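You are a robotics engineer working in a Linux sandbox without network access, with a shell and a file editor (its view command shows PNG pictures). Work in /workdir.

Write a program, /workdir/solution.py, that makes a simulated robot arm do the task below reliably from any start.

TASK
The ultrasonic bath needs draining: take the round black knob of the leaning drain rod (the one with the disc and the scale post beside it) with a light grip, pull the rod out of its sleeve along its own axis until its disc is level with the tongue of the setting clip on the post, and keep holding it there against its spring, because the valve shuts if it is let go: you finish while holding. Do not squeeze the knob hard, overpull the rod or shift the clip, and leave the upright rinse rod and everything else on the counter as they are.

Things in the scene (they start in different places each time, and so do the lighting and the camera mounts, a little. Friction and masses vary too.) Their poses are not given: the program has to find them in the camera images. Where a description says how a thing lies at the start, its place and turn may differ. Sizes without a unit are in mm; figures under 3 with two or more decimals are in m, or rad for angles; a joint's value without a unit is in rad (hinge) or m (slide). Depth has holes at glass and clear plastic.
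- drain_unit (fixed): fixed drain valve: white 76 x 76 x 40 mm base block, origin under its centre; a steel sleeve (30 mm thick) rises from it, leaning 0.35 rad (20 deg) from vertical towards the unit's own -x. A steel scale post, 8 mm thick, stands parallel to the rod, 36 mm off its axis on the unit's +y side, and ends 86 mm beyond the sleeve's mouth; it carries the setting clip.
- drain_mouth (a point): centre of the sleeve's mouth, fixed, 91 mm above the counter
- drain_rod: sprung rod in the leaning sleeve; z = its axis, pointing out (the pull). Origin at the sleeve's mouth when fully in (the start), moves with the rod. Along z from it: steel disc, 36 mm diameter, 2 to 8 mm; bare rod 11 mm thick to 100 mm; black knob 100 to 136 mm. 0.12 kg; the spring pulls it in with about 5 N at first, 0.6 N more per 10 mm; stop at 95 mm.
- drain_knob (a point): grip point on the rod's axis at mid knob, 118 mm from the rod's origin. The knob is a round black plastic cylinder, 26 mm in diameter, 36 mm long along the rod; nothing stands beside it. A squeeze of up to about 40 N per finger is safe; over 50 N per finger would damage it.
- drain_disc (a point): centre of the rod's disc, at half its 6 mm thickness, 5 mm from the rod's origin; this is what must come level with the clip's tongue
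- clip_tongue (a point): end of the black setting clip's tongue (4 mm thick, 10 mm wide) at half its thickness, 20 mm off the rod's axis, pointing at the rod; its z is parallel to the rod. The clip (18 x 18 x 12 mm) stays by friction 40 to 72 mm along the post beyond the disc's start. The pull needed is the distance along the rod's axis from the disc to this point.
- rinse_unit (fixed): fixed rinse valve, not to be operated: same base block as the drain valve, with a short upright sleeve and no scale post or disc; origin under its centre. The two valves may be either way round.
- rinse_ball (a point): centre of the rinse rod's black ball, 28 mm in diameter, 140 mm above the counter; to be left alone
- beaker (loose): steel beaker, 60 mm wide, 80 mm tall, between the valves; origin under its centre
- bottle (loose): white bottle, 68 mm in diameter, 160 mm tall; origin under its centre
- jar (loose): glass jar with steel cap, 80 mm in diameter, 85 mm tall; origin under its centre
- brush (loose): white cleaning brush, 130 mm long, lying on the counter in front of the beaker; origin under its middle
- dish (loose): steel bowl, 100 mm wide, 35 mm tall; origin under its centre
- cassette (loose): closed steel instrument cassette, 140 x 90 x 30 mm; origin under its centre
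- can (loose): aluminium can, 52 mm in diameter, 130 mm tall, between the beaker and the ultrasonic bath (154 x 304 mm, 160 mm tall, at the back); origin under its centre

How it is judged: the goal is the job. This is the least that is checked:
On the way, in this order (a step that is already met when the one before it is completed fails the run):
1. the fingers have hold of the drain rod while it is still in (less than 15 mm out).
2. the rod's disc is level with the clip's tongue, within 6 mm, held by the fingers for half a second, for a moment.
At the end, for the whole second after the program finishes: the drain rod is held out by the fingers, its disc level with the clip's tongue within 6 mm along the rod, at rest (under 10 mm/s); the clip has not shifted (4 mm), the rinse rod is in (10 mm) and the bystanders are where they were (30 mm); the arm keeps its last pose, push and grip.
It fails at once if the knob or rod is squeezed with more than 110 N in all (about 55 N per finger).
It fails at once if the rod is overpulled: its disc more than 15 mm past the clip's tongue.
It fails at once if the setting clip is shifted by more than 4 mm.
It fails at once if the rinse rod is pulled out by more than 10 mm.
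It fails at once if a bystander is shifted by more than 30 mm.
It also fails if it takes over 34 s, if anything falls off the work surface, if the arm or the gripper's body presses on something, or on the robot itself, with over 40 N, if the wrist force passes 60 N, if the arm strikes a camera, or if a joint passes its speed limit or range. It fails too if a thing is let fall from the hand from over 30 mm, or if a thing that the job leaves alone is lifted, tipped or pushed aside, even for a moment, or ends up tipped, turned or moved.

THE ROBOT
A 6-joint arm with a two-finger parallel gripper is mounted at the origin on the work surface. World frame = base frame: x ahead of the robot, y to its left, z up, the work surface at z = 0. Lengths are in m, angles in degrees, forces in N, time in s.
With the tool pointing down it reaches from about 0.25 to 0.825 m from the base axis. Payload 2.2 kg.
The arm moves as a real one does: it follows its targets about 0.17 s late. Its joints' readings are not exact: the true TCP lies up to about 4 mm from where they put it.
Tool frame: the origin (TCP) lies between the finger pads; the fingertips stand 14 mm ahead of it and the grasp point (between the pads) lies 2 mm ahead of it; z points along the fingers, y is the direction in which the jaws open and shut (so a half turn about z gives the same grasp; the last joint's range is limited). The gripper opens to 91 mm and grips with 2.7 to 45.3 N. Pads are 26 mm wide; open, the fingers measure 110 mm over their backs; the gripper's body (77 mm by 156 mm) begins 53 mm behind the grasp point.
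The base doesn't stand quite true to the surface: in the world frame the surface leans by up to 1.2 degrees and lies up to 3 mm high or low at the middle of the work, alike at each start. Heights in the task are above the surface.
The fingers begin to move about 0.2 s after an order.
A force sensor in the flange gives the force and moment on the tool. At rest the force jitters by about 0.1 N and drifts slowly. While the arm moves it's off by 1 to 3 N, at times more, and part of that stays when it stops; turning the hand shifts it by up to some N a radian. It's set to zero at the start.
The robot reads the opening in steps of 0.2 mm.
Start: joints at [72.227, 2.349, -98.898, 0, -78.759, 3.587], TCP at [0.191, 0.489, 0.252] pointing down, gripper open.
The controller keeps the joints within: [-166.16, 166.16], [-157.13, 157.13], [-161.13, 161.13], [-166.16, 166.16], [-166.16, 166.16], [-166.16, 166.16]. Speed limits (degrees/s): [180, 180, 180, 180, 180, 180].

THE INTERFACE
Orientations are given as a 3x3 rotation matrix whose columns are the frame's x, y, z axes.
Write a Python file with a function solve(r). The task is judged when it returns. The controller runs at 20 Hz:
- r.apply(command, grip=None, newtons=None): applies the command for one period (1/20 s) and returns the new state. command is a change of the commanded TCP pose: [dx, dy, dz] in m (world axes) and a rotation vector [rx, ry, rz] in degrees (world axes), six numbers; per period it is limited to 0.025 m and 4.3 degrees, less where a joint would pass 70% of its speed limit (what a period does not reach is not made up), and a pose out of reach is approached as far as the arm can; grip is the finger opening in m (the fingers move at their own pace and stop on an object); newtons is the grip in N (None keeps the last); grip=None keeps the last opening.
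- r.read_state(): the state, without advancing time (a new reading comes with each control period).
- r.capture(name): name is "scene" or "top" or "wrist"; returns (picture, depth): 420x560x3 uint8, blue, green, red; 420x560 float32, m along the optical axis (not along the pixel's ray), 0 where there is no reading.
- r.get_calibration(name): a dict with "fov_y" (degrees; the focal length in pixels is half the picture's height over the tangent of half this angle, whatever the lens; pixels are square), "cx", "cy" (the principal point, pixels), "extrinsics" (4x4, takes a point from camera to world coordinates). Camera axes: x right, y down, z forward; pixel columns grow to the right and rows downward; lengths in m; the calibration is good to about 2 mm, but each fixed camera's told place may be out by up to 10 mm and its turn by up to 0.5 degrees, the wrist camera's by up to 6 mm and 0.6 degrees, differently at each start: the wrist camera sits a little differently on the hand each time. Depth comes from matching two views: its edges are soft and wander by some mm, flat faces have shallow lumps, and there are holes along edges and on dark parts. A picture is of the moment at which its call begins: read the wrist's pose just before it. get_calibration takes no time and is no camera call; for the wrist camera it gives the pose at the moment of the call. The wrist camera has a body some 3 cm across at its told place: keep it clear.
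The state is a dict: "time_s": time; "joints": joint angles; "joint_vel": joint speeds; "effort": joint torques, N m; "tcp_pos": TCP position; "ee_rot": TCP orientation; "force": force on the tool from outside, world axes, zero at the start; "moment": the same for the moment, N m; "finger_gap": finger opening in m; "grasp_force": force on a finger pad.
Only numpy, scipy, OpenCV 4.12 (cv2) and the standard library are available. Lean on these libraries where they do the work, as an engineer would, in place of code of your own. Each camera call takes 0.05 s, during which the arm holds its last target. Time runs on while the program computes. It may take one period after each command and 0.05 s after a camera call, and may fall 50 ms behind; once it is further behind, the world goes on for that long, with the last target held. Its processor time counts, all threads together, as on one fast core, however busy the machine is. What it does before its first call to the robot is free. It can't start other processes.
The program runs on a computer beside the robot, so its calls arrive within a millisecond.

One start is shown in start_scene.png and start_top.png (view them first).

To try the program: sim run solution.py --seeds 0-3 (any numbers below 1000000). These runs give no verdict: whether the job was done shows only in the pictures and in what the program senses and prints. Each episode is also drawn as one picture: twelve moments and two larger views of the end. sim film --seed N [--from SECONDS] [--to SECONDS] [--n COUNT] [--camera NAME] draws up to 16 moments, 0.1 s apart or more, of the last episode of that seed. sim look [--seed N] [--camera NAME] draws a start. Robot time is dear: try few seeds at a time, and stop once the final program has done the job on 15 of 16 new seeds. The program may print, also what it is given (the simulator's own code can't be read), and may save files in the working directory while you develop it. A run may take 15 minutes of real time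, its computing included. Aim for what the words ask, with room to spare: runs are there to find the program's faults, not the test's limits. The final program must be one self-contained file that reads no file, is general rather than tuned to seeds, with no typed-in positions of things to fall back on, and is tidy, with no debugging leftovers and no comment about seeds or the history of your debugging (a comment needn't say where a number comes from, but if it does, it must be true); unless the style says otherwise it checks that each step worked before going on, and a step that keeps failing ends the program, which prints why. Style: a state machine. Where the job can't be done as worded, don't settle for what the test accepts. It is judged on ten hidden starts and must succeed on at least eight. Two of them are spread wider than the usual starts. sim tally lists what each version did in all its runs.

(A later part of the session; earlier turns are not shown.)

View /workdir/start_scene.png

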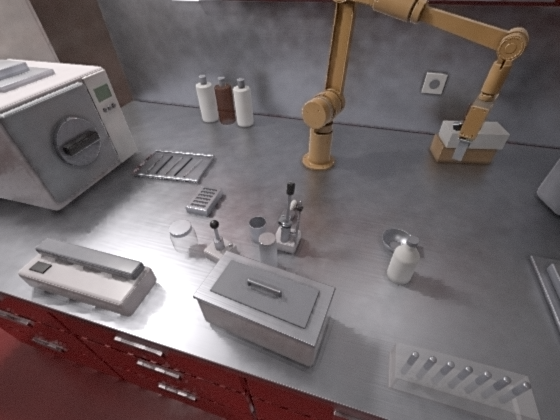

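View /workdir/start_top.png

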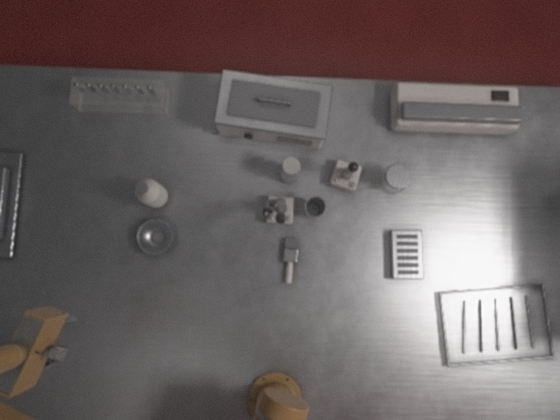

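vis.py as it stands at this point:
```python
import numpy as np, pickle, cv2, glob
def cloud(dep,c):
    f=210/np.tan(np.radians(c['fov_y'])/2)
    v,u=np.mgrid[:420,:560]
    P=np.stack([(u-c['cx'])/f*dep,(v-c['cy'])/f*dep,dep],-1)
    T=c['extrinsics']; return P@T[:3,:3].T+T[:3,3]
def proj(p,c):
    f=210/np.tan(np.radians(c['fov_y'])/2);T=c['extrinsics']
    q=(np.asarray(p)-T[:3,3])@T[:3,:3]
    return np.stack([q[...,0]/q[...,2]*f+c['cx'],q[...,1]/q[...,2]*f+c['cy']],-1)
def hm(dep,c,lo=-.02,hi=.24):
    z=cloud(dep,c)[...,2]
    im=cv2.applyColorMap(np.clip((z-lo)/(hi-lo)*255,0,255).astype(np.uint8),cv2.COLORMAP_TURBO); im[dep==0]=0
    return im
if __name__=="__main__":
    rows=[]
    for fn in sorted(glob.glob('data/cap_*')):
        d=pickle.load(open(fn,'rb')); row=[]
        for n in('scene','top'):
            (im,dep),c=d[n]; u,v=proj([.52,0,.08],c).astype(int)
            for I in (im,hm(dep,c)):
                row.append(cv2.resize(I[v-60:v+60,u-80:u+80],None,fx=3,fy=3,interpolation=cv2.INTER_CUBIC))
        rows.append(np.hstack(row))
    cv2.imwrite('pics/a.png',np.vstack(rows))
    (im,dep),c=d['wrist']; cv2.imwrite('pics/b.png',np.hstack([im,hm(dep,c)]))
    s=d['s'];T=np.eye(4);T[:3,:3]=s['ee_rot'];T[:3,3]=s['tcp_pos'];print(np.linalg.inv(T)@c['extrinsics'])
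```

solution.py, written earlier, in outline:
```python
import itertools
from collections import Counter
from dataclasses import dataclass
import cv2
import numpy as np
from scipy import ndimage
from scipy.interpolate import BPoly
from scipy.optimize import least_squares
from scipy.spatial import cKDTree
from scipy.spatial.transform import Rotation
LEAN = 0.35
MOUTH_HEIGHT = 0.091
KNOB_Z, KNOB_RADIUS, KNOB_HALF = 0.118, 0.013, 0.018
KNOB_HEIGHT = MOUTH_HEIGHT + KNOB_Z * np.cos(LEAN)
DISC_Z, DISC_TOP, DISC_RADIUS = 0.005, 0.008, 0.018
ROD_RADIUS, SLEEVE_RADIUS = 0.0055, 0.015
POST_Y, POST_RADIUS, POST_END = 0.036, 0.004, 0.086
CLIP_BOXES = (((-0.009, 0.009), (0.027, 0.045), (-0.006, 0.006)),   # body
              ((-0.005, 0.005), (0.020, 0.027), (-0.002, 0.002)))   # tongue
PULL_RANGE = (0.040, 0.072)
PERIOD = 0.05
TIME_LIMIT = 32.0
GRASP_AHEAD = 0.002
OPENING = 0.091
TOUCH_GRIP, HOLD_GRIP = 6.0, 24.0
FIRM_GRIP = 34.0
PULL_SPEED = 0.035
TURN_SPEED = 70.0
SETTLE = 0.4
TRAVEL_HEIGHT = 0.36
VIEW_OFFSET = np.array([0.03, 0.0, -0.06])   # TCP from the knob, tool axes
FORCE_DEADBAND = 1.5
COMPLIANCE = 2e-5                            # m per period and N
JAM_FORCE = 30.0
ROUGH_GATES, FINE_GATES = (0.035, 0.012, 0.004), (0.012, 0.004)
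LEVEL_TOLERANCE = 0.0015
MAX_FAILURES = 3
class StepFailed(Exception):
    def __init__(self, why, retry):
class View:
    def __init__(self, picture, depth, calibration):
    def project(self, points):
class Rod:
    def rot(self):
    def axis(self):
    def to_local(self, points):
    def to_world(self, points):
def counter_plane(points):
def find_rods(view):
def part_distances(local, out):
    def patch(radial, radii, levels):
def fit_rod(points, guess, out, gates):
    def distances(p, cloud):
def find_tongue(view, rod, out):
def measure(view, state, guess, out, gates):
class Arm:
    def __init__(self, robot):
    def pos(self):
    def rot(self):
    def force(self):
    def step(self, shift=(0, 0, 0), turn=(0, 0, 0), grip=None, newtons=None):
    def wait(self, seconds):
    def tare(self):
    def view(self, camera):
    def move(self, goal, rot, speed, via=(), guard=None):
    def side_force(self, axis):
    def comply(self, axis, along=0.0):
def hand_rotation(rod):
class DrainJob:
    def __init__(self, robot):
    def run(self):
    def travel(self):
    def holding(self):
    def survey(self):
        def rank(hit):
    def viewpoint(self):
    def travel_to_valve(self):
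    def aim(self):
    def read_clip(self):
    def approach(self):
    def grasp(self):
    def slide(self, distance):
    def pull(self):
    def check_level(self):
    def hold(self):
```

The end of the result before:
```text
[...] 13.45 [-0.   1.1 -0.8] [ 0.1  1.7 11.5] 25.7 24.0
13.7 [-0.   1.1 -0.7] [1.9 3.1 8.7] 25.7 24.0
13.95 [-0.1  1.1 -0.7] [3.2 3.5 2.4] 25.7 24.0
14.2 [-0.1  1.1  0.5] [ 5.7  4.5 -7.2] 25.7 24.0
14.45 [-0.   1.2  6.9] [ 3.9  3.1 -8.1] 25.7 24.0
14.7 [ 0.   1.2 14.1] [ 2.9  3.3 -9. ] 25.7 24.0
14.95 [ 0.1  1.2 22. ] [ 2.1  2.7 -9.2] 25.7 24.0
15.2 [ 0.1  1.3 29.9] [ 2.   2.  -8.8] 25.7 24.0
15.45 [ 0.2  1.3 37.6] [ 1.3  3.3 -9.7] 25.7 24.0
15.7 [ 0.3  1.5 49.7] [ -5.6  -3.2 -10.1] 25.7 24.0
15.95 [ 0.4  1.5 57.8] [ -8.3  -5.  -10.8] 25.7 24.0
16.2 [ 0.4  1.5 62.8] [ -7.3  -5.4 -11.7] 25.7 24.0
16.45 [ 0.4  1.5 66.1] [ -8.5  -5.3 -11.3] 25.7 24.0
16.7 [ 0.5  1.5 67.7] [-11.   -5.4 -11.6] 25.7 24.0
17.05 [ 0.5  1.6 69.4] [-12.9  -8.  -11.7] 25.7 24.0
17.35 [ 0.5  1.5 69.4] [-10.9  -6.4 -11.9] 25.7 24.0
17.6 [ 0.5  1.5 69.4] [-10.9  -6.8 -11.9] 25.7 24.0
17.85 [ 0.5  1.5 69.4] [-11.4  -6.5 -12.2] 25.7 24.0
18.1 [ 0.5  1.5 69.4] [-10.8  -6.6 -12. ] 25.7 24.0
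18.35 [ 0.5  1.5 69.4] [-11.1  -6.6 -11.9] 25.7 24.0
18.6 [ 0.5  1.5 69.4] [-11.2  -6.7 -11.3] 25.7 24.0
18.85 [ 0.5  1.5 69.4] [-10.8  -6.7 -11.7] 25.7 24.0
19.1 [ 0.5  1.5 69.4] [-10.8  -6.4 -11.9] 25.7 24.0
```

```bash
cd /workdir; cat > t6.py <<'E'
import pickle,sys
from solution import *
from vis import hm
rows=[]
for fn in sys.argv[1:]:
    L=pickle.load(open(fn,'rb'));i,st,g,out,gates,res=L['m'][-1];_,(im,dep),c=L['cap'][i];v=View(im,dep,c)
    seen=measure(v,st,Rod(*g),out,gates)
    I=cv2.resize(im[:300,130:430],None,fx=2,fy=2,interpolation=cv2.INTER_CUBIC);D=cv2.resize(hm(dep,c,0,.3)[:300,130:430],None,fx=2,fy=2)
    if seen:
        rod,gap=seen;a=np.linspace(0,6.28,30);print(fn,np.degrees(rod.angles).round(1),gap,np.degrees(g[1]).round(1),((rod.knob-g[0])@rod.rot*1e3).round(1))
        for P in [np.array(list(itertools.product(*b)))+[0,0,gap+.005] for b in CLIP_BOXES]+[np.c_[.018*np.cos(a),.018*np.sin(a),a*0+.008],np.c_[a*0,a*0+.036,a*.02-.04-out],np.c_[a*0,a*0,a*.02]]:
            for p in (v.project(rod.to_world(P))[0]-[130,0]+.5)*2: cv2.circle(I,tuple(p.astype(int)),1,(0,0,255),-1)
    _,(im,dep),c=L['cap'][-1];u,w=View(im,dep,c).project(g[0]-[0,0,.05])[0].astype(int)
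    rows.append(np.hstack([I,D,cv2.resize(im[w-50:w+50,u-50:u+50],None,fx=6,fy=6,interpolation=cv2.INTER_CUBIC)]))
cv2.imwrite('pics/a.png',np.vstack(rows))
E
python3 t6.py data/run_*
```

View /workdir/pics/a.png

View /workdir/pics/film_10_0.png

```text
data/run_5503.pkl [ 24.7 -20.4   1. ] -0.0014056503896228492 [ 24.5 -20.7   1. ] [0.1 0.1 0.2]
data/run_6329.pkl [-23.3 -21.8  -0.4] -0.0014502746616915085 [-29.1 -19.6   1.4] [-2.4 -1.9  0.3]
```

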